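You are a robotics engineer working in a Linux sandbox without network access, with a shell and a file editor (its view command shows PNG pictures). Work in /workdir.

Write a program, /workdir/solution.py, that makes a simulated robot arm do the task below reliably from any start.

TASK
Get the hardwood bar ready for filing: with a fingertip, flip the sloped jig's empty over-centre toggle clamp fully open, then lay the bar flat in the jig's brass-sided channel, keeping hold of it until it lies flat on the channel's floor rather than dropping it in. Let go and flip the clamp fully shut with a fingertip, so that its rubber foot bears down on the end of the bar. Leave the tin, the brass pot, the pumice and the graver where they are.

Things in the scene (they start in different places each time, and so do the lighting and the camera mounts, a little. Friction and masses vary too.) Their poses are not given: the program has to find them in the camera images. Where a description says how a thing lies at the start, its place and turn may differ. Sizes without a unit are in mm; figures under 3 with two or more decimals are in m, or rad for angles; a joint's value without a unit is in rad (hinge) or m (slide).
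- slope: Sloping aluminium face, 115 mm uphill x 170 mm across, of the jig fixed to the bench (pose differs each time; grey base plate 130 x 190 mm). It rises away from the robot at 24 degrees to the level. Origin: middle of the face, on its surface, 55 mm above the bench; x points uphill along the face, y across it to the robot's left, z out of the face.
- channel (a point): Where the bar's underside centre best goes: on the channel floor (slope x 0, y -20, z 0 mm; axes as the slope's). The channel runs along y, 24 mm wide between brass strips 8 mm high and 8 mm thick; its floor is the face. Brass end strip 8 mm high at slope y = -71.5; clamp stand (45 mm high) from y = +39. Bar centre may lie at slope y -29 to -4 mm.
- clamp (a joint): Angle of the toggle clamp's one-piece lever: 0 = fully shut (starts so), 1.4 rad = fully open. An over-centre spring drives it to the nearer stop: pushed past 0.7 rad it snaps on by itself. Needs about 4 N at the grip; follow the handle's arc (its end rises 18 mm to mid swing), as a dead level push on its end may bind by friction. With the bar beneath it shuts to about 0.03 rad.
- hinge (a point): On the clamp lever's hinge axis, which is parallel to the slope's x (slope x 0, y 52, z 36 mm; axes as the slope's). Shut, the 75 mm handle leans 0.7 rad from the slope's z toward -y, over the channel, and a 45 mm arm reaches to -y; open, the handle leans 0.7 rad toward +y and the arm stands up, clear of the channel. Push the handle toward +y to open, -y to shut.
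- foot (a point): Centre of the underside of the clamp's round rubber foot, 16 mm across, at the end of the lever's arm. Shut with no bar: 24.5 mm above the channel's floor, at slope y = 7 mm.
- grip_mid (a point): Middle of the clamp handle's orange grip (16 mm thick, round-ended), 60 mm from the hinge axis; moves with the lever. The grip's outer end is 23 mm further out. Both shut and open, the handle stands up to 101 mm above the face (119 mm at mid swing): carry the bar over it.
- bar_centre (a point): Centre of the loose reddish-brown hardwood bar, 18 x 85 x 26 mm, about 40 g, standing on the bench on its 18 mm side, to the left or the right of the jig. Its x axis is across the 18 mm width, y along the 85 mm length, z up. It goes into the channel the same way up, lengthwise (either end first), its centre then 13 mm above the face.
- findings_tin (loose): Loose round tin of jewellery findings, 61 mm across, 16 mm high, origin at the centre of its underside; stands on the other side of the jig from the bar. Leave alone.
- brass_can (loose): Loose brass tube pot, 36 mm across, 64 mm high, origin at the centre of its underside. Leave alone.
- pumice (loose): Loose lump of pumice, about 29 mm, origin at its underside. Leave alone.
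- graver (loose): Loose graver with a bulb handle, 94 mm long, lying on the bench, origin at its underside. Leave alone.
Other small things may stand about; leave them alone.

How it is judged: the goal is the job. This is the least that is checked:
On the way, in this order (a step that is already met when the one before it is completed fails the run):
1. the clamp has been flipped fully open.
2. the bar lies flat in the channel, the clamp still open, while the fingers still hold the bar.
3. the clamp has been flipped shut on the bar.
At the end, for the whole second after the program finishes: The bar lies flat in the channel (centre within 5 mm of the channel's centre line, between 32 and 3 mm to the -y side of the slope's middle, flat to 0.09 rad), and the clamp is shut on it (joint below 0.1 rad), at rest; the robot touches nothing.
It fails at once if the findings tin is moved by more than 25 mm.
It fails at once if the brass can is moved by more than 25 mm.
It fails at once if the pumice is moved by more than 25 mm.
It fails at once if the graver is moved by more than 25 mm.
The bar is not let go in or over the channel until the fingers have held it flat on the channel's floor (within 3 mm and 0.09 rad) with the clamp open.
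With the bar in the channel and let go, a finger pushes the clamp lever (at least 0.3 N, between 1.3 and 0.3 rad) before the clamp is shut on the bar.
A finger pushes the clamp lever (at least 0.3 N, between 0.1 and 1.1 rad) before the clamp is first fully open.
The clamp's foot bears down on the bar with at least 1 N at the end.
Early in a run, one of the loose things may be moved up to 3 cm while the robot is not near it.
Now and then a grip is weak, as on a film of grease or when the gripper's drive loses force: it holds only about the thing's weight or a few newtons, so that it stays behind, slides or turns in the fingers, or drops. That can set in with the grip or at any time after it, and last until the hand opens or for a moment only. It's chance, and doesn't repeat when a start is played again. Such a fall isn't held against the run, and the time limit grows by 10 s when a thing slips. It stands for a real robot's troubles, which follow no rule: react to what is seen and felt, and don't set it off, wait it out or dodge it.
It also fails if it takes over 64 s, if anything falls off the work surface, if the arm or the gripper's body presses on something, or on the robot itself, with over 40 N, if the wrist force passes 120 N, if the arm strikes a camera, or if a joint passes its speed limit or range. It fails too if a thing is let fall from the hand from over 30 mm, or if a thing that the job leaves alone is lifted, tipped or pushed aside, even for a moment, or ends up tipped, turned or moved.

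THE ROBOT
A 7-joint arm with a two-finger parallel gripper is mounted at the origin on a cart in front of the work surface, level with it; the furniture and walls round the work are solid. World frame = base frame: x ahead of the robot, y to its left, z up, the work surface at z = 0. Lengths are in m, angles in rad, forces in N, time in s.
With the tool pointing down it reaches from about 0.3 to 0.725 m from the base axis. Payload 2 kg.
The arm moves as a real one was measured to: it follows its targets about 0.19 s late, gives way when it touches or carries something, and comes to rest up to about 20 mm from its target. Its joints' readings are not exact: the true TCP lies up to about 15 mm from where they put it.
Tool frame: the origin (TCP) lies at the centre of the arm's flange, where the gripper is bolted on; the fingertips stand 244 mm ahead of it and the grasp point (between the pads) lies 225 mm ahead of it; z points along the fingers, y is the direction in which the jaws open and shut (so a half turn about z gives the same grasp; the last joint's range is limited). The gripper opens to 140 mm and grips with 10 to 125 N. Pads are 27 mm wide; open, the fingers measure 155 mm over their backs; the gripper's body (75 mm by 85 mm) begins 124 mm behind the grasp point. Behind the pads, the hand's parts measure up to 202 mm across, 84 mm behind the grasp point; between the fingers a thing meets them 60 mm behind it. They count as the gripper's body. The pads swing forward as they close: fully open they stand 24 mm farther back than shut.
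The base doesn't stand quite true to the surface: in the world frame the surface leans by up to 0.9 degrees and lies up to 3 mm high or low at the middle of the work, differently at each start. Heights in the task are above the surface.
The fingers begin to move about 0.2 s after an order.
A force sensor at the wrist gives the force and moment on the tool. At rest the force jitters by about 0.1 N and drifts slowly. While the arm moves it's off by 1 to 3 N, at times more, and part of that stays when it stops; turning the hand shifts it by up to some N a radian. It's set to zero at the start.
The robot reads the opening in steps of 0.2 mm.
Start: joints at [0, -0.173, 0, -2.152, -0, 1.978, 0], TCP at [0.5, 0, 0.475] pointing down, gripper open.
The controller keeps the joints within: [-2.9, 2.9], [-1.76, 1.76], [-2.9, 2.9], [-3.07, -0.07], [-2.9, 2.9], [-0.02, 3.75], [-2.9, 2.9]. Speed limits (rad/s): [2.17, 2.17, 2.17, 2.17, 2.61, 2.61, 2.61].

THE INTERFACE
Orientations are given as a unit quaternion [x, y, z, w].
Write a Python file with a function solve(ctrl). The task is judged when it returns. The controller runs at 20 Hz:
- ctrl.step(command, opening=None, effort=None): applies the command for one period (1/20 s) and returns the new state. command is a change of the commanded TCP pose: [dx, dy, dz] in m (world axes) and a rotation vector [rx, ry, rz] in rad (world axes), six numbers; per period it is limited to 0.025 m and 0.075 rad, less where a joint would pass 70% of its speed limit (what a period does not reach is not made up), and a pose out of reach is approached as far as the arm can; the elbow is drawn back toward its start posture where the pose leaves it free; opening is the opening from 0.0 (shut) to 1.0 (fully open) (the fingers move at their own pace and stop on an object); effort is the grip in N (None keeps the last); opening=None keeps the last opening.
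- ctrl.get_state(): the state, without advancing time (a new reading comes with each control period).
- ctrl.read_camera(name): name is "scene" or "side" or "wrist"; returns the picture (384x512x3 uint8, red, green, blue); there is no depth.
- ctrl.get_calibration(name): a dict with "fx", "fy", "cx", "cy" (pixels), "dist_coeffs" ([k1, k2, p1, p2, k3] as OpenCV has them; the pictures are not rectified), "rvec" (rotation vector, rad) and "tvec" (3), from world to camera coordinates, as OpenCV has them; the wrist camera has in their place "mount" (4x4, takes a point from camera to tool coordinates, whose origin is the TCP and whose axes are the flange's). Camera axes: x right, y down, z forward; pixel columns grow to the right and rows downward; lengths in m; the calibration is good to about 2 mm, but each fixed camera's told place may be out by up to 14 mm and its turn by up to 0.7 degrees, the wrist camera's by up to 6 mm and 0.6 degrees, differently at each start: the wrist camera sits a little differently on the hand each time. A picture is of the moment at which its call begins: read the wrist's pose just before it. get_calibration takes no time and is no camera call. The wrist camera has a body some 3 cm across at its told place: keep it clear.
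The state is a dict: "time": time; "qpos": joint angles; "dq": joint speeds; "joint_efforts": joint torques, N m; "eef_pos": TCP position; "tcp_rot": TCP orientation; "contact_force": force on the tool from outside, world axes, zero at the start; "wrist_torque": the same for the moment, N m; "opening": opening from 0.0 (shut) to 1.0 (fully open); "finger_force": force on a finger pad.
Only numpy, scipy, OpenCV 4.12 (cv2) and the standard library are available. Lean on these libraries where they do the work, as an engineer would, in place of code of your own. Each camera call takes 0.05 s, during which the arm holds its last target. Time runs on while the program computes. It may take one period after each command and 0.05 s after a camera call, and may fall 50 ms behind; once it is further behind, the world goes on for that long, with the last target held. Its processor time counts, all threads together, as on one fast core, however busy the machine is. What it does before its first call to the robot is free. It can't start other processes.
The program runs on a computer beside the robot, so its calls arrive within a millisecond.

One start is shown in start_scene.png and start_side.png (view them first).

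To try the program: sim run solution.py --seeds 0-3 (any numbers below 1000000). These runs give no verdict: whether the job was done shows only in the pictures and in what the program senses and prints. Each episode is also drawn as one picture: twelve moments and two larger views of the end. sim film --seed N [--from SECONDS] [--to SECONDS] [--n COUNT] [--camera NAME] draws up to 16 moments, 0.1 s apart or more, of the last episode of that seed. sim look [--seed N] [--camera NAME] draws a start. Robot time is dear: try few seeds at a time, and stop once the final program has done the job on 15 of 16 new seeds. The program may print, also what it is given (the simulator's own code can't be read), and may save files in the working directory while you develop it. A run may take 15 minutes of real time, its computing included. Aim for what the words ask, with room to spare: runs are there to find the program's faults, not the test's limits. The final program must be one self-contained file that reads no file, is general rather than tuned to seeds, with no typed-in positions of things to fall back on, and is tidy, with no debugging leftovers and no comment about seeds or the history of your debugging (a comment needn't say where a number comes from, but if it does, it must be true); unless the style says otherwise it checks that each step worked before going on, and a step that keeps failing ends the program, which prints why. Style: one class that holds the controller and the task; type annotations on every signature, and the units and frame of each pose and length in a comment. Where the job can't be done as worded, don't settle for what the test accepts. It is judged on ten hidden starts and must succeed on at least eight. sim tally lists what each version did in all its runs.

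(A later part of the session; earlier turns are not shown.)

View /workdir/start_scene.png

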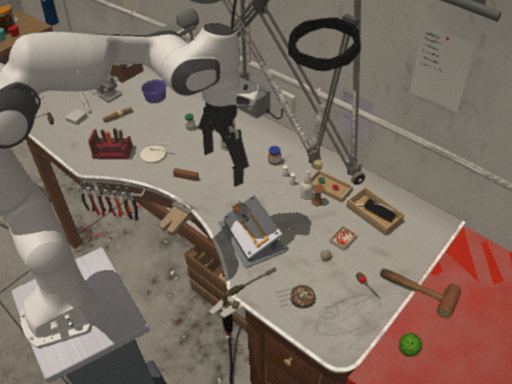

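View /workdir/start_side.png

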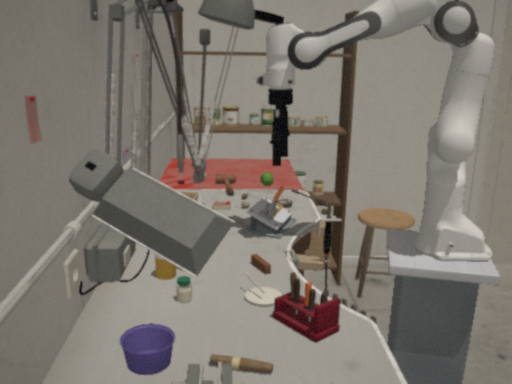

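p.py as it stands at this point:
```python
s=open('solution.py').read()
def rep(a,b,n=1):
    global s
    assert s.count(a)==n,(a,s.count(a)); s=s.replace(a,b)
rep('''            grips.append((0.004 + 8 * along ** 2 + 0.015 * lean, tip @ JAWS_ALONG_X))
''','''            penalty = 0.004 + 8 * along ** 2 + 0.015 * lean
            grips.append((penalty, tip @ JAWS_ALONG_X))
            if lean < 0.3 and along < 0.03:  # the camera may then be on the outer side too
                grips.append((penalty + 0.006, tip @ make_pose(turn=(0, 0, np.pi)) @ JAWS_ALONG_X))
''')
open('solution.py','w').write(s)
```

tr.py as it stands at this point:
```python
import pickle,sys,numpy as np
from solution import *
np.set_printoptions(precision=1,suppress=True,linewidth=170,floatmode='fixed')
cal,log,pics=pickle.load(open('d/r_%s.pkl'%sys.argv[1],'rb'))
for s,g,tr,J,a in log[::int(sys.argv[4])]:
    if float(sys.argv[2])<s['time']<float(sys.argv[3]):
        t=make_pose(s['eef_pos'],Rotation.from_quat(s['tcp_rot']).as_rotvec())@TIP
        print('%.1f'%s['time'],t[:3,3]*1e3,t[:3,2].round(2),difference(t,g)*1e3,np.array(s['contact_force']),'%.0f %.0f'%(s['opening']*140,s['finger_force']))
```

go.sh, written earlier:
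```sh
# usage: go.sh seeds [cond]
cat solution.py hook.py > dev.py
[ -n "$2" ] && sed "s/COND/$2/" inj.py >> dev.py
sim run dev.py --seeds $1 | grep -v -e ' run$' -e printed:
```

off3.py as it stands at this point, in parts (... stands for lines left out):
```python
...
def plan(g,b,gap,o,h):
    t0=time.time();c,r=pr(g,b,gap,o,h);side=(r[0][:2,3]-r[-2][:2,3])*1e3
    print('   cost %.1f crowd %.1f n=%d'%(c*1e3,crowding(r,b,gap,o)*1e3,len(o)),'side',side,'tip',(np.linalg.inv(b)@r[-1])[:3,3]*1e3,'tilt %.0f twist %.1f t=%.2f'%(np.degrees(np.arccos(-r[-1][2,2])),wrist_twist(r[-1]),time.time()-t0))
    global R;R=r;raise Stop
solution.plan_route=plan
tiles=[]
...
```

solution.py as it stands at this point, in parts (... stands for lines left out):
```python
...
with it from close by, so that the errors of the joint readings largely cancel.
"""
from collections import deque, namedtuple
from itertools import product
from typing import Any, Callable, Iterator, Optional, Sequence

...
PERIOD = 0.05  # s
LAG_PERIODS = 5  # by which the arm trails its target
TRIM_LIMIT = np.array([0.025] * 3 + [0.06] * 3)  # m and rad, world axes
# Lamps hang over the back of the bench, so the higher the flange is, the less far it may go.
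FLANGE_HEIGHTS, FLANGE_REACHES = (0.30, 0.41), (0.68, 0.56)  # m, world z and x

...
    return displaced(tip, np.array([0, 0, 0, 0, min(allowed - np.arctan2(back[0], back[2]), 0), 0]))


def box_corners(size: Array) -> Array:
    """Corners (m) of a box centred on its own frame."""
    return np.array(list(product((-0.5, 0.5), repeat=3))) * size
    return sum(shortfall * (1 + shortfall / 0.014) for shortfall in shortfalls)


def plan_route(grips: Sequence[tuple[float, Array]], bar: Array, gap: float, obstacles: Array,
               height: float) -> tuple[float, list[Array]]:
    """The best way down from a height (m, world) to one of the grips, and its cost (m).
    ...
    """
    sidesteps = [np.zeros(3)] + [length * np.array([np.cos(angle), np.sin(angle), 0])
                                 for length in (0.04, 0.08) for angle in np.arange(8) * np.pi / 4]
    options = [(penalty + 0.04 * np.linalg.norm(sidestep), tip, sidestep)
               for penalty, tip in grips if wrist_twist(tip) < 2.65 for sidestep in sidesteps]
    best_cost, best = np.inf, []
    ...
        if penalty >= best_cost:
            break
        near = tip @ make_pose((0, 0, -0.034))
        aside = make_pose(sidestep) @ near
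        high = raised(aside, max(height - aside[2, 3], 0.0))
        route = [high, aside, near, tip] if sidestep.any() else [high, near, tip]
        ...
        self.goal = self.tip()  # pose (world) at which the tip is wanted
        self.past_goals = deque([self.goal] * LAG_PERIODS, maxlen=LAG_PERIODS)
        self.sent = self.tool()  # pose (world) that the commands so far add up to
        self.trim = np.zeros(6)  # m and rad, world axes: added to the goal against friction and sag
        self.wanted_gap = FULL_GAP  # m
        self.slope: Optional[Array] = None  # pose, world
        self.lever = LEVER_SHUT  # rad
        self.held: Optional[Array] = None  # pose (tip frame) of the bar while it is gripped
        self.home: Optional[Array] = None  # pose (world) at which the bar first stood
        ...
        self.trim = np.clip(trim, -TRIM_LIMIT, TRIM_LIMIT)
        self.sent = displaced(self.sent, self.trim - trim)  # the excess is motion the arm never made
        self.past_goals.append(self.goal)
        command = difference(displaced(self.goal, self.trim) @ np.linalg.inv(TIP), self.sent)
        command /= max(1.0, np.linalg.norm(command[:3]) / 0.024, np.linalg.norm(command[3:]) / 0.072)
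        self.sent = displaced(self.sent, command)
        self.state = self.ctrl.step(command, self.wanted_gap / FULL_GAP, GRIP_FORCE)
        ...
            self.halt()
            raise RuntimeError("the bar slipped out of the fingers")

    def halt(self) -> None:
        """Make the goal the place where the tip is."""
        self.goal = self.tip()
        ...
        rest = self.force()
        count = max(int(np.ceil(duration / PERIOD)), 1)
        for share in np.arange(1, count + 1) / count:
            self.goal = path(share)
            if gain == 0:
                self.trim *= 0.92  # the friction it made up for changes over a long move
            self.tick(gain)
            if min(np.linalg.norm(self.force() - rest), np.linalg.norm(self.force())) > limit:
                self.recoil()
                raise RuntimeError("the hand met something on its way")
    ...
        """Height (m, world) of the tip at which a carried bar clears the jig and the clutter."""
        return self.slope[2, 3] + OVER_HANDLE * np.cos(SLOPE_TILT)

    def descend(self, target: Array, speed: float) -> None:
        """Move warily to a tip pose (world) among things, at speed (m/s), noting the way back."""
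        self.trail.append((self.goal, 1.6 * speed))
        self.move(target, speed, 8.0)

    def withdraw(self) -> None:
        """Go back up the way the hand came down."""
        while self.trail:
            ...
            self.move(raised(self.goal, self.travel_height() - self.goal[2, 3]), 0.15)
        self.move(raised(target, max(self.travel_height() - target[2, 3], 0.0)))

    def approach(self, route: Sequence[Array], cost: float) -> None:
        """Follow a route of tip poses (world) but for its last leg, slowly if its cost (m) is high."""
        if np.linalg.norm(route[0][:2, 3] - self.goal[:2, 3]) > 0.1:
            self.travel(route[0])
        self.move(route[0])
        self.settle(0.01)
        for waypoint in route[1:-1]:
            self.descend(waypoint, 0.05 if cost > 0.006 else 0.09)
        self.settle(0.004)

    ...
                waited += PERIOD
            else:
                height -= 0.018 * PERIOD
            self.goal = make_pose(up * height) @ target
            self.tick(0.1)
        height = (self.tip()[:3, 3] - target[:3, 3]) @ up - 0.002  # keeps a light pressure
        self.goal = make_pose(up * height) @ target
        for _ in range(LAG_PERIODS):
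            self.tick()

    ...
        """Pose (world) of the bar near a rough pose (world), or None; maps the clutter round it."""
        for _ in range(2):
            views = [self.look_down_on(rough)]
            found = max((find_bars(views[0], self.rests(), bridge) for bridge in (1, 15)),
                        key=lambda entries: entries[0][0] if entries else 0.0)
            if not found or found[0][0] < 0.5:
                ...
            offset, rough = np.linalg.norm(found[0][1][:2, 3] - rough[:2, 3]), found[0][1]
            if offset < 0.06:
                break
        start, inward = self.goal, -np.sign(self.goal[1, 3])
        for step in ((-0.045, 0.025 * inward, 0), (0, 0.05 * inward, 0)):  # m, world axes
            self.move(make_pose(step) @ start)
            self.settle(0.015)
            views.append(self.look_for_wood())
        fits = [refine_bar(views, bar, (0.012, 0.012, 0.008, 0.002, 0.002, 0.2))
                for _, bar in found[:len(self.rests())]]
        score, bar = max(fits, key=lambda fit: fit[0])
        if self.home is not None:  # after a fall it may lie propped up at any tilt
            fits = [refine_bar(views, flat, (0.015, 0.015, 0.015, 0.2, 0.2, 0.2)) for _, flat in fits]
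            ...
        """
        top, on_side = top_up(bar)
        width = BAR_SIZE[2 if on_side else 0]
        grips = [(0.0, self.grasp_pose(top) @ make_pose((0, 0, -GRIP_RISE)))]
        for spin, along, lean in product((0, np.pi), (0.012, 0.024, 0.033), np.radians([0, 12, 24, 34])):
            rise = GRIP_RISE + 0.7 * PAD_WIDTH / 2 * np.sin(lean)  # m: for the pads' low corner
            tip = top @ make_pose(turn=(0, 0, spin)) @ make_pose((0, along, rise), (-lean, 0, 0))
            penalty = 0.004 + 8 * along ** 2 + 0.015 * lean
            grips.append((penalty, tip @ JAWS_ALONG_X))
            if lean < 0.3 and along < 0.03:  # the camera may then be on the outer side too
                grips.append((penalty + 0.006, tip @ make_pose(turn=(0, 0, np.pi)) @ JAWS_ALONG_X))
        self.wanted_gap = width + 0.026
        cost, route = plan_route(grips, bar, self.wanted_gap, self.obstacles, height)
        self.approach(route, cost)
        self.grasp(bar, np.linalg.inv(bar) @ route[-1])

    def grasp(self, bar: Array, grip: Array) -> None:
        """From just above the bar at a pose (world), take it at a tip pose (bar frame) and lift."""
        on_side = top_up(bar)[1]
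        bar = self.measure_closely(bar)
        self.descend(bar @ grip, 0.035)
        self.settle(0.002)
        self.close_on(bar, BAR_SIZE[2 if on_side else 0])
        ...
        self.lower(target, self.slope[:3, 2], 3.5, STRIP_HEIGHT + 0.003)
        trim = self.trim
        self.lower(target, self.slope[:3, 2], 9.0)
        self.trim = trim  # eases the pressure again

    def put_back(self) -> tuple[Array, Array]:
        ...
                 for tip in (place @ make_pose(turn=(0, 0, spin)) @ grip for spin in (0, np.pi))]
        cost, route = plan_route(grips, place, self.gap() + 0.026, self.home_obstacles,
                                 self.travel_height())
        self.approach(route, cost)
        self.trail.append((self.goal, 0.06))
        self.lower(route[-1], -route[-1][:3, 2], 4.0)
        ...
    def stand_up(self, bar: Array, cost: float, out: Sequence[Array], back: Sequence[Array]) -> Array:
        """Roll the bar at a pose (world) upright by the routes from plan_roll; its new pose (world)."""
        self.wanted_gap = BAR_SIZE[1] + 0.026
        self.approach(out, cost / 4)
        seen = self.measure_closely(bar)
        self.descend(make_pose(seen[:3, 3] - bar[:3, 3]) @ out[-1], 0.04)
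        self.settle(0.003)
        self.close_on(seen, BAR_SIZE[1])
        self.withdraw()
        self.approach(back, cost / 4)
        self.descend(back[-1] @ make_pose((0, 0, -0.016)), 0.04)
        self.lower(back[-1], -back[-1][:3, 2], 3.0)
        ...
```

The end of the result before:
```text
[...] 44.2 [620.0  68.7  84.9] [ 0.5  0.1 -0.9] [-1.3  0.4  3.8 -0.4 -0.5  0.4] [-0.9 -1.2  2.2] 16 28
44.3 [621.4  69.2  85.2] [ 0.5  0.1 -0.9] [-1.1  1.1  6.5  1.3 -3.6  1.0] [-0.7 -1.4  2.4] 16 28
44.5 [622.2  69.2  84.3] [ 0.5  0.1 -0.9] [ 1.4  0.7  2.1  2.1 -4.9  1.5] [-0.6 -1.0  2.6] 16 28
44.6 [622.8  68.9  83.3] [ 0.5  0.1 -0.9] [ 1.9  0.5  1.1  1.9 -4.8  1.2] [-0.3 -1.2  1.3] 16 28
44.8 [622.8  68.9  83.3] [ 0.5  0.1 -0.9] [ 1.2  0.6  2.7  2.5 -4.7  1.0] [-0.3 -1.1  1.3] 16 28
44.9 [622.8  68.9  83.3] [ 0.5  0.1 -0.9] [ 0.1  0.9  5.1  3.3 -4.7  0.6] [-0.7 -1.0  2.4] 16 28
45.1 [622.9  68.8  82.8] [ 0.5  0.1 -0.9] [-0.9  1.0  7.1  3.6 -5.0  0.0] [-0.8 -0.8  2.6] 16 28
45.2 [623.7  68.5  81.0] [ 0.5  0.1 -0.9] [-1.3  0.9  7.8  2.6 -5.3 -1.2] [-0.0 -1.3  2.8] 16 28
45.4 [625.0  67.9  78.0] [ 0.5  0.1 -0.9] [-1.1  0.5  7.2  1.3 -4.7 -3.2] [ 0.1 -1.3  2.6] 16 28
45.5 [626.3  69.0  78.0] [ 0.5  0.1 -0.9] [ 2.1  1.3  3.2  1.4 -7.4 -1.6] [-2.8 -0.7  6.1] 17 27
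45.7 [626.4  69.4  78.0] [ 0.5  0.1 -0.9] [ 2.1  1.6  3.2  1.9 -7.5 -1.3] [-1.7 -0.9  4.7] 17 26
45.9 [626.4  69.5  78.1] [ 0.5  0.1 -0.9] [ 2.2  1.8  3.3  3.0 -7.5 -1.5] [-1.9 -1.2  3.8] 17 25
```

```bash
cd /workdir && cp solution.py old18.py && cat > p.py <<'EOF'
s=open('solution.py').read()
def rep(a,b,n=1):
    global s
    assert s.count(a)==n,(a,s.count(a)); s=s.replace(a,b)
def between(a,b,new):
    global s
    i=s.index(a); j=s.index(b,i); s=s[:i]+new+s[j:]
rep('''# Lamps hang''','''# Modified Denavit-Hartenberg table: a (m), d (m), alpha (quarter turns).
LINKS = ((0, 0.333, 0), (0, 0, -1), (0, 0.316, 1), (0.0825, 0, 1), (-0.0825, 0.384, -1), (0, 0, 1),
         (0.088, 0.107, 1))
# How far (rad) each joint's target must lead it to overcome its friction.
DEAD_BANDS = np.array([0.003, 0.006, 0.0015, 0.0055, 0.016, 0.013, 0.024])
# Lamps hang''')
rep('''def box_corners(''','''def jacobian(joints: Sequence[float]) -> Array:
    """6x7: the tip's shift (m) and turn (rad), world axes, per rad of each joint at its angle (rad)."""
    frames = list(accumulate((make_pose((a, 0, 0), (alpha * np.pi / 2, 0, 0))
                              @ make_pose((0, 0, d), (0, 0, angle))
                              for (a, d, alpha), angle in zip(LINKS, joints)), np.matmul))
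    axes, origins = np.array(frames)[:, :3, 2], np.array(frames)[:, :3, 3]
    return np.c_[np.cross(axes, (frames[-1] @ TIP)[:3, 3] - origins), axes].T


def box_corners(''')
rep("from itertools import product","from itertools import accumulate, product")
rep('''added to the goal against friction and sag
''','''added to the goal against sag
        self.lead = np.zeros(7)  # rad: added to the joints' targets against friction
''')
rep('''        command = difference(displaced(self.goal, self.trim) @ np.linalg.inv(TIP), self.sent)
''','''        target = displaced(self.goal, self.trim + jacobian(self.state["qpos"]) @ self.lead)
        command = difference(target @ np.linalg.inv(TIP), self.sent)
''')
rep('''    def halt(self)''','''    def advance(self, goal: Array, gain: float) -> None:
        """Go on to the next tip pose (world) of a path, leading each joint the way it is to turn."""
        turns = np.linalg.pinv(jacobian(self.state["qpos"])) @ difference(goal, self.goal)
        self.lead = np.clip(self.lead + 6 * turns, -DEAD_BANDS, DEAD_BANDS)
        self.goal = goal
        self.tick(gain)

    def halt(self)''')
rep('''            self.goal = path(share)
            if gain == 0:
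                self.trim *= 0.92  # the friction it made up for changes over a long move
            self.tick(gain)
''','''            if gain == 0:
                self.trim *= 0.98  # the sag it made up for changes over a long move
            self.advance(path(share), gain)
''')
rep('''            self.goal = make_pose(up * height) @ target
            self.tick(0.1)
''','''            self.advance(make_pose(up * height) @ target, 0.1)
''')
rep('''        self.trim = trim  # eases''','''        self.trim = trim  # eases''')
# pace
between('    def descend(','    def withdraw(','''    def descend(self, target: Array, speed: float) -> None:
        """Move warily to a tip pose (world) among things, at speed (m/s), noting the way back."""
        self.trail.append((self.goal, 1.6 * speed))
        self.move(target, speed, 8.0)

''')
rep('''    def approach(self, route: Sequence[Array], cost: float) -> None:
        """Follow a route of tip poses (world) but for its last leg, slowly if its cost (m) is high."""
''','''    def approach(self, route: Sequence[Array], cost: float) -> None:
        """Follow a route of tip poses (world) but for its last leg, the slower the higher its cost (m)."""
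        self.pace = np.interp(cost, (0.0, 0.04), (1.0, 0.5))
''')
rep("self.descend(waypoint, 0.05 if cost > 0.006 else 0.09)","self.descend(waypoint, 0.09 * self.pace)")
rep("self.descend(bar @ grip, 0.035)","self.descend(bar @ grip, 0.035 * self.pace)")
rep("        self.wanted_gap = FULL_GAP  # m\n","        self.wanted_gap = FULL_GAP  # m\n        self.pace = 1.0  # share of the usual speed on the route in hand\n")
rep('self.approach(out, cost / 4)','self.approach(out, cost / 2)');rep('self.approach(back, cost / 4)','self.approach(back, cost / 2)')
between("        grips = [(0.0, self.grasp_pose(top)","        self.approach(route, cost)\n        self.grasp",'''        grips = [(0.0, self.grasp_pose(top) @ make_pose((0, 0, -GRIP_RISE)))]
        self.wanted_gap = width + 0.026
        cost, route = plan_route(grips, bar, self.wanted_gap, self.obstacles, height)
        if cost > 0.004:
            self.wanted_gap = width + 0.018
            grips += [(penalty, top @ grip) for penalty, grip in off_centre_grips()]
            cost, route = plan_route(grips, bar, self.wanted_gap, self.obstacles, height)
            cost += 0.012  # for the narrow opening
''')
rep('''def plan_route(''','''def off_centre_grips() -> Iterator[tuple[float, Array]]:
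    """Penalties (m) and tip poses (bar frame) that hold the bar across, toward either end."""
    stances = [*product((0.012, 0.024), (0.0, 0.2, 0.4, 0.6)), (0.031, 0.0), (0.031, 0.2)]  # m, rad
    for spin, (along, lean) in product((0, np.pi), stances):
        rise = 0.7 * PAD_WIDTH / 2 * np.sin(lean)  # m: for the pads' low corner
        tip = make_pose(turn=(0, 0, spin)) @ make_pose((0, along, rise), (-lean, 0, 0))
        penalty = 0.004 + 8 * along ** 2 + 0.015 * lean
        yield penalty, tip @ JAWS_ALONG_X
        if lean < 0.3 and along < 0.03:  # the camera may then be on the outer side too
            yield penalty + 0.006, tip @ make_pose(turn=(0, 0, np.pi)) @ JAWS_ALONG_X


def plan_route(''')
between("    options = [(penalty + 0.04","        aside = make_pose(sidestep)",'''    options = []
    for penalty, tip in grips:
        if wrist_twist(tip) < 2.65:
            near = tip @ make_pose((0, 0, -0.034))
            last_leg = crowding([near, tip], bar, gap, obstacles)  # no route to it costs less
            options += [(penalty + 0.04 * np.linalg.norm(sidestep), last_leg, sidestep, near, tip)
                        for sidestep in sidesteps]
    best_cost, best = np.inf, []
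    for penalty, last_leg, sidestep, near, tip in sorted(options, key=lambda option: sum(option[:2])):
        if penalty + last_leg >= best_cost:
            break
''')
between("            found = max((find_bars","        start, inward =",'''            found = [entry for bridge in (1, 15) for entry in find_bars(views[0], self.rests(), bridge)]
            merits = [score - np.linalg.norm(bar[:2, 3] - rough[:2, 3]) for score, bar in found]
            if max(merits, default=0.0) < 0.45:
                return None
            best = found[np.argmax(merits)][1]
            offset, rough = np.linalg.norm(best[:2, 3] - rough[:2, 3]), best
            if offset < 0.06:
                break
''')
rep('''                for _, bar in found[:len(self.rests())]]
''','''                for _, bar in found if np.linalg.norm(bar[:2, 3] - rough[:2, 3]) < 0.03]
''')
open('solution.py','w').write(s)
EOF
python3 p.py; sed -i 's/    global R;R=r;raise Stop/    global R;R=r\n    if len(g)>1 or c<=.004: raise Stop\n    return c,r/' off3.py; python3 off3.py 2443:10.7 9950:10.6 7450:10.7 6471:9.9 1793:22.2 9259:11 1424:10.6; sh go.sh 21; sim tally | tail -2; python3 tr.py 7450 14 40 4
```

```text
2443:10.7
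   cost 116.1 crowd 114.5 n=1168 side [28.3 28.3] tip [ 0.0 -0.0  1.5] tilt 0 twist 1.9 t=0.03
   cost 47.3 crowd 37.6 n=1168 side [ 0.0 40.0] tip [  0.0 -12.0   1.9] tilt 11 twist 1.9 t=0.10
9950:10.6
   cost 178.0 crowd 178.0 n=923 side [0.0 0.0] tip [0.0 0.0 1.5] tilt 0 twist 0.4 t=0.01
   cost 65.4 crowd 44.6 n=923 side [ 0.0 80.0] tip [  0.0 -24.0   5.3] tilt 34 twist 0.3 t=0.15
7450:10.7
   cost 161.9 crowd 160.3 n=934 side [ 0.0 40.0] tip [0.0 0.0 1.5] tilt 0 twist 0.9 t=0.05
   cost 75.8 crowd 56.5 n=934 side [-40.0   0.0] tip [ 0.0 24.0  5.3] tilt 34 twist 2.2 t=0.14
6471:9.9
   cost 125.8 crowd 124.2 n=1107 side [40.0  0.0] tip [-0.0  0.0  1.5] tilt 0 twist 0.0 t=0.02
   cost 13.2 crowd 0.0 n=1107 side [40.0  0.0] tip [ -0.0 -24.0   1.9] tilt 11 twist 0.0 t=0.11
1793:22.2
   cost 118.4 crowd 116.8 n=859 side [ 0.0 40.0] tip [0.0 0.0 1.5] tilt 0 twist 0.1 t=0.03
   cost 35.4 crowd 16.2 n=859 side [ 0.0 40.0] tip [ 0.0 24.0  1.9] tilt 11 twist 0.1 t=0.06
9259:11
   cost 172.7 crowd 171.1 n=946 side [40.0  0.0] tip [-0.0 -0.0  1.5] tilt 0 twist 0.5 t=0.03
   cost 33.2 crowd 17.0 n=946 side [28.3 28.3] tip [ -0.0 -24.0   3.7] tilt 23 twist 0.5 t=0.38
1424:10.6
   cost 0.0 crowd 0.0 n=535 side [0.0 0.0] tip [0.0 0.0 1.5] tilt 0 twist 0.6 t=0.01
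seed 21: ran (44.28 s, 0.63 s of it while the program computed)
  peaks (forces smoothed over 0.04 s; joint_speed as a share of its limit): {'wrist_N': 11.87, 'joint_speed': 0.46}
    The bar is clamped in the channel.
    saved 7450 ['6.7 lever 1.45', '10.4 plan cost 170.5 crowd 168.9 n=880 legs 4 tip in bar [0.0 0.0 1.5] tilt 0 twist 0.9', '10.4 plan cost 74.5 crowd 55.3 n=880 legs 4 tip in bar [ 0.0 24.0  5.3] tilt 34 twist 2.2', '31.8 lowered [-0.1 -0.9  0.6  1.7 -2.6 -0.1]', '32.7 lowered [-0.2 -1.6  0.9  5.1 -7.5 -2.2]', '42.9 lever 0.025']
seed 21 drawn, picture: /workdir/pics/film_42_21.png
version 19, dev.py: 1 runs, on seeds 21; peak wrist force 12 N, highest fall 0 mm, largest shift of a thing to be left alone 8 mm
The program as it stands hasn't run.
14.1 [578.9 284.6 185.6] [ 0.1  0.5 -0.9] [  0.6   0.4 -13.8 -49.0 -50.7 125.9] [ 0.5 -0.4  0.1] 36 0
14.3 [578.9 284.8 185.1] [ 0.1  0.5 -0.8] [  1.4   0.1 -14.3 -38.6 -34.9  87.8] [-0.1  0.4  0.2] 36 0
14.5 [579.2 284.5 184.7] [ 0.1  0.5 -0.8] [  2.1  -0.4 -14.7 -26.5 -12.7  45.3] [ 0.5  0.3 -0.1] 36 0
14.7 [579.4 283.7 184.4] [ 0.1  0.5 -0.8] [  2.4  -1.2 -15.0 -14.4  11.4   5.1] [-0.1  0.0  0.0] 36 0
14.9 [580.0 283.3 185.2] [ 0.1  0.5 -0.8] [  2.9  -1.7 -14.1 -10.6  16.5  -6.3] [-0.2  0.2  0.2] 36 0
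15.1 [580.4 283.4 188.9] [ 0.1  0.6 -0.8] [  3.3  -1.5 -10.4  -7.3  12.5  -8.4] [ 0.1 -0.1 -0.4] 36 0
15.3 [579.6 284.4 195.3] [ 0.1  0.6 -0.8] [ 2.5 -0.6 -4.0 -2.9  5.4 -7.5] [ 0.7  0.0 -0.6] 36 0
15.5 [578.4 284.9 199.8] [ 0.1  0.6 -0.8] [ 1.4  0.0  2.9 -0.2  0.5 -6.1] [0.2 0.0 0.2] 36 0
15.7 [577.9 285.8 200.6] [ 0.1  0.6 -0.8] [ 0.8  0.9  8.8 -0.3 -3.8  0.2] [0.7 0.2 0.4] 36 0
15.9 [574.5 286.9 197.4] [ 0.1  0.6 -0.8] [-2.5  2.0 13.2 -0.6 -5.2 13.0] [ 0.8 -0.0  0.6] 36 0
16.1 [571.1 287.6 191.4] [ 0.1  0.6 -0.8] [-5.9  2.7 16.7  1.3 -5.2 15.8] [0.4 0.1 0.5] 36 0
16.3 [570.2 287.1 182.0] [ 0.1  0.6 -0.8] [-6.9  2.1 18.4  1.9 -5.6 12.9] [ 0.2 -0.2 -0.1] 36 0
16.5 [571.2 286.0 168.7] [ 0.1  0.6 -0.8] [-5.8  1.1 17.3  1.0 -4.2  9.2] [-0.0 -0.4  0.3] 36 0
16.7 [572.7 285.3 154.3] [ 0.1  0.6 -0.8] [-4.3  0.4 15.9  0.1 -2.7  6.2] [ 0.3 -0.4  0.1] 36 0
16.9 [573.9 285.1 140.1] [ 0.1  0.6 -0.8] [-3.2  0.1 15.1 -0.4 -1.7  4.1] [ 0.0 -0.3  0.2] 36 0
17.1 [575.0 284.4 126.2] [ 0.1  0.6 -0.8] [-2.1 -0.5 14.5 -0.7 -1.2  1.6] [0.2 0.0 0.6] 36 0
17.3 [576.4 282.4 112.5] [ 0.1  0.6 -0.8] [-0.6 -2.5 13.7 -1.0 -0.9 -2.5] [ 0.3 -0.1 -0.0] 36 0
17.5 [577.3 281.0  99.4] [ 0.1  0.6 -0.8] [ 0.2 -3.9 12.5 -1.1 -0.5 -4.4] [ 0.5 -0.1  0.1] 36 0
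17.7 [577.0 281.8  87.1] [ 0.1  0.6 -0.8] [-0.0 -3.1 11.0 -1.5 -0.1 -3.8] [ 0.4 -0.1 -0.1] 36 0
17.9 [576.5 282.6  76.2] [ 0.1  0.6 -0.8] [-0.5 -2.3  9.2 -2.2 -0.1 -2.8] [-0.3  0.0  0.0] 36 0
18.1 [576.6 282.8  68.1] [ 0.1  0.6 -0.8] [-0.4 -2.1  8.0 -2.9 -2.3 -2.1] [-0.0 -0.3  0.0] 36 0
18.3 [577.2 282.9  63.2] [ 0.1  0.6 -0.8] [ 0.2 -2.0  7.6 -3.2 -6.1 -1.7] [-0.2 -0.4  0.3] 36 0
18.5 [576.9 283.1  59.4] [ 0.1  0.6 -0.8] [-0.1 -1.8  5.4 -3.2 -6.3 -1.1] [ 0.2 -0.5  0.0] 36 0
18.7 [576.1 282.9  56.5] [ 0.1  0.6 -0.8] [-4.5  1.5  2.4 -3.4 -4.1  0.4] [ 0.2 -0.1  0.4] 36 0
18.9 [577.9 280.7  54.1] [ 0.1  0.6 -0.8] [-11.0   7.6   0.1  -6.5  -8.5   8.2] [-0.4  0.0 -0.1] 36 0
19.1 [586.6 273.0  53.5] [ 0.1  0.6 -0.8] [-11.4   9.0  -0.6  -9.7 -12.3   7.2] [ 0.1  0.0 -0.2] 36 0
19.3 [596.7 263.6  53.7] [ 0.1  0.6 -0.8] [ -7.7   6.0  -0.3  -7.2 -11.5   5.6] [ 0.6  0.0 -0.1] 36 0
19.5 [603.9 256.9  53.3] [ 0.1  0.6 -0.8] [-1.4  0.3 -0.7 -4.5 -9.7  4.3] [ 0.5 -0.1  0.2] 36 0
19.7 [605.9 255.9  52.4] [ 0.1  0.6 -0.8] [ 0.6 -1.0 -1.2 -3.4 -8.6  5.3] [ 0.5 -0.3  0.2] 36 0
19.9 [605.2 259.0  52.8] [ 0.1  0.6 -0.8] [ 0.0  1.1  1.2 -0.4 -8.4  7.6] [ 0.2 -0.6 -0.4] 36 0
20.1 [605.0 261.1  52.7] [ 0.1  0.6 -0.8] [-0.0  1.5  4.2  2.9 -7.6  7.2] [-0.2 -0.6 -0.0] 36 0
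20.3 [605.1 261.9  51.1] [ 0.1  0.6 -0.8] [ 0.2  0.0  6.5  6.2 -4.5  3.8] [-0.0 -0.7  0.0] 36 0
20.5 [604.4 263.4  47.3] [ 0.1  0.6 -0.8] [-0.2 -0.8  7.0  7.3 -0.3  1.1] [ 0.1 -0.6  0.4] 36 0
20.7 [603.9 265.7  42.2] [ 0.1  0.6 -0.8] [-0.5 -1.1  6.3  5.6  2.1 -1.8] [ 0.1 -0.6  0.3] 36 0
20.9 [603.7 268.1  37.0] [ 0.1  0.6 -0.8] [-0.5 -1.1  5.5  3.8  4.0 -4.6] [ 0.3 -0.6  0.3] 36 0
21.1 [603.6 270.2  32.4] [ 0.1  0.6 -0.8] [-0.4 -1.0  4.6  2.7  5.7 -7.3] [0.3 0.0 0.7] 36 0
21.3 [603.6 272.2  28.5] [ 0.1  0.6 -0.8] [-0.3 -0.6  3.5  2.3  7.2 -9.4] [ 0.2 -0.5  0.4] 36 0
21.5 [603.7 273.7  25.7] [ 0.1  0.6 -0.8] [ -0.1  -0.0   2.2   2.3   8.2 -11.0] [-0.5 -0.2  0.1] 36 0
21.7 [603.9 274.6  24.1] [ 0.1  0.6 -0.8] [  0.2   0.8   0.9   2.8   7.7 -10.6] [-0.3 -0.0  0.8] 36 0
21.9 [604.2 274.8  23.9] [ 0.1  0.6 -0.8] [ 0.4  1.0  0.7  3.8  6.4 -9.7] [-0.3 -0.4  0.4] 36 0
22.1 [605.5 274.9  24.7] [ 0.1  0.6 -0.8] [  1.7   1.1   1.5   5.1   3.9 -10.8] [ 0.2 -0.4  0.2] 16 42
22.4 [605.6 275.1  24.3] [ 0.1  0.6 -0.8] [  1.8   1.5   0.5   6.2   4.3 -11.4] [ 0.1 -0.4 -0.6] 16 42
22.6 [606.3 273.6  24.4] [ 0.1  0.6 -0.8] [  2.4   2.1  -3.0   6.6   4.3 -11.4] [ 0.0 -0.1 -0.6] 16 42
22.8 [607.3 270.3  24.2] [ 0.1  0.6 -0.8] [ 3.0  2.1 -9.2  2.6  2.5 -6.2] [0.1 0.6 1.1] 16 42
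23.0 [608.5 266.9  25.4] [ 0.1  0.6 -0.8] [  3.9   2.6 -15.0  -3.5  -1.5   2.6] [-0.0 -0.0 -0.7] 16 42
23.2 [610.5 263.7  32.1] [ 0.1  0.6 -0.8] [  5.6   3.2 -14.9  -2.2  -2.8   4.9] [-0.3 -0.2 -0.4] 16 42
23.4 [612.8 261.6  42.5] [ 0.1  0.6 -0.8] [ 7.6  3.8 -9.5  2.3 -4.9  4.3] [ 0.4  0.1 -0.4] 16 42
23.6 [612.2 259.5  49.9] [ 0.1  0.6 -0.8] [ 6.8  2.8 -4.1  3.9 -4.8  2.3] [ 0.3  0.1 -0.2] 16 42
23.8 [609.8 258.7  52.9] [ 0.1  0.6 -0.8] [11.8 -5.3 -1.1  3.5 -2.7 -1.1] [ 0.6 -0.3 -0.6] 16 42
24.0 [601.3 265.5  54.9] [ 0.1  0.6 -0.8] [ 16.9 -12.1   0.8   9.2   7.9  -3.6] [ 0.3 -0.9 -0.1] 16 42
24.2 [587.2 278.9  55.5] [ 0.1  0.6 -0.8] [10.1 -6.0  1.4 12.8 11.8 -1.5] [ 0.3  0.1 -0.4] 16 42
24.4 [576.4 286.5  55.3] [ 0.1  0.6 -0.8] [-0.7  1.6 -2.6  7.2 12.5  4.0] [-0.6  0.5 -0.5] 16 42
24.6 [573.1 286.9  57.7] [ 0.1  0.6 -0.8] [ -3.9   1.9 -10.7   4.9  10.5   7.5] [-0.1 -0.3 -0.8] 16 42
24.8 [575.9 286.2  66.9] [ 0.1  0.6 -0.8] [ -1.2   1.2 -17.2   0.6  -2.0   8.0] [-0.1 -0.9 -1.2] 16 42
25.0 [577.5 286.8  83.0] [ 0.1  0.6 -0.8] [  0.4   1.8 -20.2  -0.8  -6.5   6.8] [-0.2 -0.3 -0.3] 16 42
25.2 [577.2 286.2 103.0] [ 0.1  0.6 -0.8] [  0.2   1.3 -21.0  -1.3  -6.0   5.7] [ 0.5 -0.0 -0.6] 16 42
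25.4 [577.3 284.7 125.9] [ 0.1  0.6 -0.8] [  0.3  -0.2 -19.2  -3.1  -9.7   3.1] [ 0.1 -0.6 -0.7] 16 42
25.6 [576.9 283.8 149.2] [ 0.1  0.6 -0.8] [ -0.1  -1.1 -15.5  -3.0 -11.6   0.4] [ 0.4 -0.4  0.0] 16 42
25.8 [577.3 281.3 168.3] [ 0.1  0.6 -0.8] [  0.2  -3.6 -13.1  -2.7  -9.5  -4.2] [ 0.1 -0.2 -0.9] 16 42
26.0 [577.4 280.3 183.3] [ 0.1  0.6 -0.8] [  0.3  -4.6 -10.1  -1.9  -6.6  -5.8] [-0.3  0.0 -0.0] 16 42
26.2 [577.0 281.6 194.1] [ 0.1  0.6 -0.8] [-0.0 -3.4 -5.0 -1.3 -4.6 -5.1] [-0.1 -0.2 -0.3] 16 42
26.4 [576.4 282.6 199.0] [ 0.1  0.6 -0.8] [ 0.7  9.8 -0.6  1.7 10.2 -3.2] [-0.2 -0.1 -0.7] 16 42
26.6 [579.8 270.0 198.6] [ 0.1  0.6 -0.8] [ 9.2 43.9 -1.8  6.4 49.0 -3.0] [ 0.9  1.6 -0.5] 16 42
26.8 [580.7 222.2 197.8] [ 0.2  0.5 -0.8] [17.8 65.9 -3.8  8.7 78.3  0.8] [-0.1  2.3 -0.2] 16 42
27.0 [576.1 145.1 199.2] [ 0.2  0.5 -0.8] [22.0 68.5 -3.7  9.4 88.4 -3.4] [-0.0  0.2 -0.4] 16 42
27.2 [566.1  58.1 200.7] [ 0.3  0.5 -0.8] [ 20.4  57.9  -3.7   2.5  81.2 -13.2] [ 1.4  0.1 -0.0] 16 42
27.4 [548.1 -15.3 199.9] [ 0.4  0.5 -0.8] [ 9.0 44.5 -5.5  2.1 76.7 -9.7] [-0.6 -1.6 -0.6] 16 42
27.6 [536.8 -69.9 200.8] [ 0.4  0.5 -0.8] [ 1.1 20.2 -5.1 -1.0 48.3 -9.8] [-0.4 -1.6 -0.9] 16 42
27.8 [532.0 -94.8 202.4] [ 0.4  0.5 -0.8] [ -3.6  -3.3  -3.5  -8.6  16.0 -11.7] [-0.6 -1.6  0.1] 16 42
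28.1 [533.1 -93.5 203.5] [ 0.4  0.5 -0.8] [-5.1 -1.0  5.4 -8.2  7.2 -4.9] [ 0.2 -0.7 -0.3] 16 42
28.3 [536.3 -90.0 201.6] [ 0.5  0.5 -0.8] [-8.6  5.1 22.7 -0.7 -3.8  0.9] [ 0.3 -0.2  0.6] 16 42
28.5 [540.9 -91.0 184.1] [ 0.5  0.5 -0.8] [-12.3   7.5  29.8   2.8  -7.7   0.6] [ 0.1 -0.7 -0.5] 16 42
28.7 [548.0 -94.7 157.3] [ 0.5  0.5 -0.8] [-13.4   7.1  26.8   1.4  -3.6  -0.2] [-0.0 -0.3 -0.4] 16 42
28.9 [556.4 -99.2 131.2] [ 0.4  0.5 -0.8] [-10.8   5.0  17.6  -1.8   2.8   0.9] [ 0.4 -0.6 -0.3] 16 42
29.1 [ 563.4 -101.6  112.0] [ 0.4  0.5 -0.8] [-5.4  3.1  3.0 -4.1  8.8  5.1] [ 0.6 -0.1 -0.3] 16 42
29.3 [ 567.0 -103.3  105.3] [ 0.4  0.5 -0.8] [-1.7  1.5 -3.7 -4.6 11.7  7.1] [ 0.5 -0.5 -0.3] 16 42
29.5 [ 569.0 -104.7  106.8] [ 0.4  0.5 -0.8] [ 0.2  0.1 -2.3 -3.8  7.7  5.0] [ 0.8 -0.5  0.0] 16 42
29.7 [ 570.0 -105.4  107.7] [ 0.4  0.5 -0.8] [-0.3 -2.3  1.1  0.2  2.5 -0.6] [ 0.5 -0.6 -0.6] 16 42
29.9 [ 571.7 -103.6  108.0] [ 0.4  0.5 -0.8] [-0.0 -0.2  4.7  0.1 -1.3  0.4] [ 0.4 -0.2 -0.0] 16 42
30.1 [ 572.5 -103.0  106.0] [ 0.5  0.5 -0.8] [-0.6  0.7  6.0 -0.2 -2.9  0.2] [ 0.4 -0.2 -0.4] 16 42
30.3 [ 572.2 -103.2  101.4] [ 0.4  0.5 -0.8] [-2.4  0.9  4.7 -0.3 -1.1 -0.1] [ 0.6 -0.1 -0.4] 16 42
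30.5 [ 572.6 -103.5   96.8] [ 0.4  0.5 -0.8] [-3.4  0.9  3.4 -0.4  0.6 -0.2] [ 0.7 -0.6 -0.1] 16 42
30.7 [ 574.5 -104.0   93.2] [ 0.4  0.5 -0.8] [-2.9  0.7  3.1 -0.5  1.0 -0.1] [ 0.5 -0.2 -0.3] 16 42
30.9 [ 576.6 -104.6   90.0] [ 0.4  0.5 -0.8] [-2.1  0.5  3.2 -0.6  0.8 -0.0] [ 0.7 -0.5 -0.4] 16 42
31.1 [ 578.5 -105.1   86.7] [ 0.4  0.5 -0.8] [-1.7  0.3  3.2 -0.4  0.7  0.1] [ 0.5 -0.5  0.1] 16 42
31.3 [ 580.1 -105.5   83.4] [ 0.4  0.5 -0.8] [-1.5  0.2  3.2 -0.3  0.6  0.1] [ 0.1 -0.0 -0.1] 16 42
31.5 [ 581.5 -105.9   80.1] [ 0.4  0.5 -0.8] [-1.4  0.2  3.2 -0.3  0.6  0.1] [-0.0 -0.2 -0.5] 16 42
31.7 [ 582.6 -105.7   79.8] [ 0.4  0.5 -0.8] [-0.1  0.4  2.2  1.5 -1.6  0.4] [-0.8 -0.5  1.5] 16 42
31.9 [ 582.8 -105.5   79.9] [ 0.5  0.5 -0.8] [-0.5  0.7  3.9  3.2 -2.3  0.1] [-0.7 -0.8  1.1] 16 42
32.1 [ 582.9 -105.6   79.8] [ 0.5  0.5 -0.8] [-1.9  1.0  7.1  4.3 -3.3  0.6] [-2.6 -0.7  4.1] 16 43
32.3 [ 582.9 -105.6   79.7] [ 0.5  0.5 -0.8] [-3.3  1.3 10.4  5.2 -4.6  1.3] [-5.0 -0.6  7.1] 16 43
32.5 [ 582.9 -105.7   79.7] [ 0.5  0.5 -0.8] [ 0.2  0.4  2.2  6.2 -5.8  1.8] [-5.4  0.1  8.5] 16 43
32.8 [ 583.7 -105.4   80.1] [ 0.5  0.5 -0.8] [ 1.0  0.6  2.7  5.7 -7.3  2.0] [-2.8 -0.5  5.0] 16 43
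33.0 [ 584.1 -105.7   80.1] [ 0.5  0.5 -0.8] [ 1.4  0.3  2.6  4.6 -8.0  1.1] [ 0.3 -0.4  0.7] 25 0
33.2 [ 584.6 -105.9   79.0] [ 0.5  0.5 -0.8] [ 2.0  0.3  1.3  1.9 -7.6  0.3] [ 0.4 -0.5  0.2] 55 0
33.4 [ 584.6 -107.4   79.1] [ 0.5  0.5 -0.8] [ 4.3  1.3 -2.5  1.8 -8.1 -2.2] [ 0.5  0.2 -0.1] 55 0
33.6 [ 582.0 -112.2   78.2] [ 0.5  0.5 -0.8] [  5.6   0.6 -10.1  -2.0  -3.8  -4.3] [ 0.5 -0.2  0.5] 55 0
33.8 [ 578.4 -116.3   79.4] [ 0.4  0.5 -0.8] [  5.3   0.1 -14.6  -0.1   2.2  -4.8] [ 0.2 -0.2 -0.6] 55 0
34.0 [ 576.8 -119.7   86.8] [ 0.5  0.5 -0.8] [ 4.9 -2.9 -9.6  1.3  0.6 -4.4] [ 0.0 -0.1 -0.0] 55 0
34.2 [ 578.0 -117.8   94.1] [ 0.5  0.5 -0.8] [  8.5 -10.6 -12.3   0.5  -2.8   1.0] [ 0.6 -0.4  0.0] 55 0
34.4 [ 577.9 -110.3  103.7] [ 0.5  0.5 -0.8] [ 10.8  -6.2 -10.0   0.3  -4.2   2.2] [ 0.6 -0.6 -0.4] 55 0
34.6 [ 572.4 -104.8  114.2] [ 0.5  0.5 -0.8] [ 15.3  -4.8 -28.9   2.9  -0.8   3.2] [ 0.4 -0.8 -0.6] 55 0
34.8 [ 563.2 -100.3  140.9] [ 0.4  0.5 -0.8] [ 19.0  -5.4 -39.9   6.0   4.3   6.1] [ 0.8 -0.2 -0.5] 55 0
35.0 [551.1 -96.3 182.3] [ 0.4  0.5 -0.8] [ 15.1  -4.6 -22.4   5.6  -0.3   4.5] [ 0.5 -0.0  1.1] 55 0
35.2 [540.2 -93.0 210.0] [ 0.5  0.5 -0.8] [  3.4  -3.8   3.9  20.8   0.5 -17.5] [-0.2 -0.3  1.4] 55 0
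35.4 [535.4 -90.6 212.8] [ 0.5  0.5 -0.8] [ -6.6 -10.8   6.3  83.8  31.1 -63.6] [ 0.2 -0.7  0.4] 21 0
35.6 [541.0 -82.5 208.5] [ 0.4  0.4 -0.8] [  -9.1  -17.4    1.3  140.6   54.3 -111.4] [ 0.3 -0.4  0.1] 0 0
35.8 [551.3 -65.7 207.5] [ 0.4  0.4 -0.8] [  -8.8  -18.6   -0.5  173.0   58.3 -148.1] [ 1.4 -0.7 -0.4] 0 0
36.0 [561.7 -45.7 209.7] [ 0.4  0.3 -0.9] [  -9.1  -18.2    0.8  183.2   43.9 -170.1] [-0.3 -0.9 -0.4] 0 0
36.2 [574.3 -26.2 215.5] [ 0.4  0.2 -0.9] [  -7.0  -17.7    5.7  172.9   14.8 -172.9] [ 1.2 -0.7  1.6] 0 0
36.4 [579.6  -6.5 215.0] [ 0.4  0.1 -0.9] [ -11.0  -14.6    4.4  145.8   -2.1 -152.2] [0.3 1.0 0.6] 0 0
36.6 [581.9   7.5 213.7] [ 0.4 -0.0 -0.9] [ -15.4  -12.9    2.5  109.5  -11.0 -121.0] [0.3 0.1 1.0] 0 0
36.8 [588.0  20.5 211.3] [ 0.4 -0.1 -0.9] [-12.6  -5.9  -0.1  60.0 -12.4 -64.2] [0.5 0.1 0.2] 0 0
37.0 [592.9  26.4 210.2] [ 0.4 -0.1 -0.9] [ -7.8  -0.3  -1.3  15.8  -6.1 -11.4] [1.0 0.2 0.4] 0 0
37.3 [595.2  28.1 210.1] [ 0.4 -0.1 -0.9] [  2.3 -13.9   2.6   3.2  -3.2   5.8] [ 0.7 -1.3  0.1] 0 0
37.5 [594.2  45.9 210.4] [ 0.4 -0.1 -0.9] [ 14.7 -22.4   9.7   2.8  -6.0  11.7] [ 0.9 -1.1  0.1] 0 0
37.7 [586.7  74.0 204.4] [ 0.4 -0.1 -0.9] [11.9 -3.6  6.2  8.4 -2.5 12.4] [ 1.4  0.8 -0.0] 0 0
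37.9 [580.1  84.5 199.4] [ 0.4 -0.1 -0.9] [ 5.3  7.0  1.2  8.3  2.3 10.9] [ 0.5 -0.1  0.3] 0 0
38.1 [579.0  81.4 199.1] [ 0.4 -0.1 -0.9] [4.2 3.9 0.9 4.5 1.9 6.3] [ 0.7 -0.2  0.6] 0 0
38.3 [577.3  77.7 198.1] [ 0.4 -0.1 -0.9] [1.0 0.5 3.7 1.4 2.7 1.1] [ 0.9 -0.0  0.4] 0 0
38.5 [573.2  71.1 192.1] [ 0.4 -0.1 -0.9] [-9.0 -4.7 11.3 -6.5 10.2 -8.0] [ 0.4 -0.4  0.3] 0 0
38.7 [576.1  68.0 182.5] [ 0.4 -0.1 -0.9] [-13.9  -5.9  19.9 -12.8   4.8 -10.1] [0.1 0.0 0.8] 0 0
38.9 [584.8  67.9 166.9] [ 0.4 -0.1 -0.9] [-12.4  -4.2  21.0 -10.2  -4.6  -7.1] [0.6 0.1 0.8] 0 0
39.1 [590.6  67.8 148.5] [ 0.4 -0.1 -0.9] [-10.4  -3.3  11.8  -5.1  -3.9  -4.4] [ 0.2 -0.0  0.0] 0 0
39.3 [595.4  69.1 137.2] [ 0.4 -0.1 -0.9] [-5.8 -2.0  0.9  1.2  0.9 -2.7] [ 0.8 -0.1  0.1] 0 0
39.5 [598.4  70.7 136.0] [ 0.4 -0.1 -0.9] [-2.9 -0.4 -0.3  3.9  1.2 -1.3] [ 0.4 -0.5  0.0] 0 0
39.7 [599.8  71.3 137.3] [ 0.4 -0.1 -0.9] [ 0.3  8.1  1.0  3.9 -1.7 -0.4] [ 0.1  0.3 -0.3] 0 0
39.9 [600.9  62.4 137.5] [ 0.4 -0.1 -0.9] [ 4.1  8.6 -0.3  1.9 -1.2 -8.2] [0.3 0.0 0.2] 0 0
```

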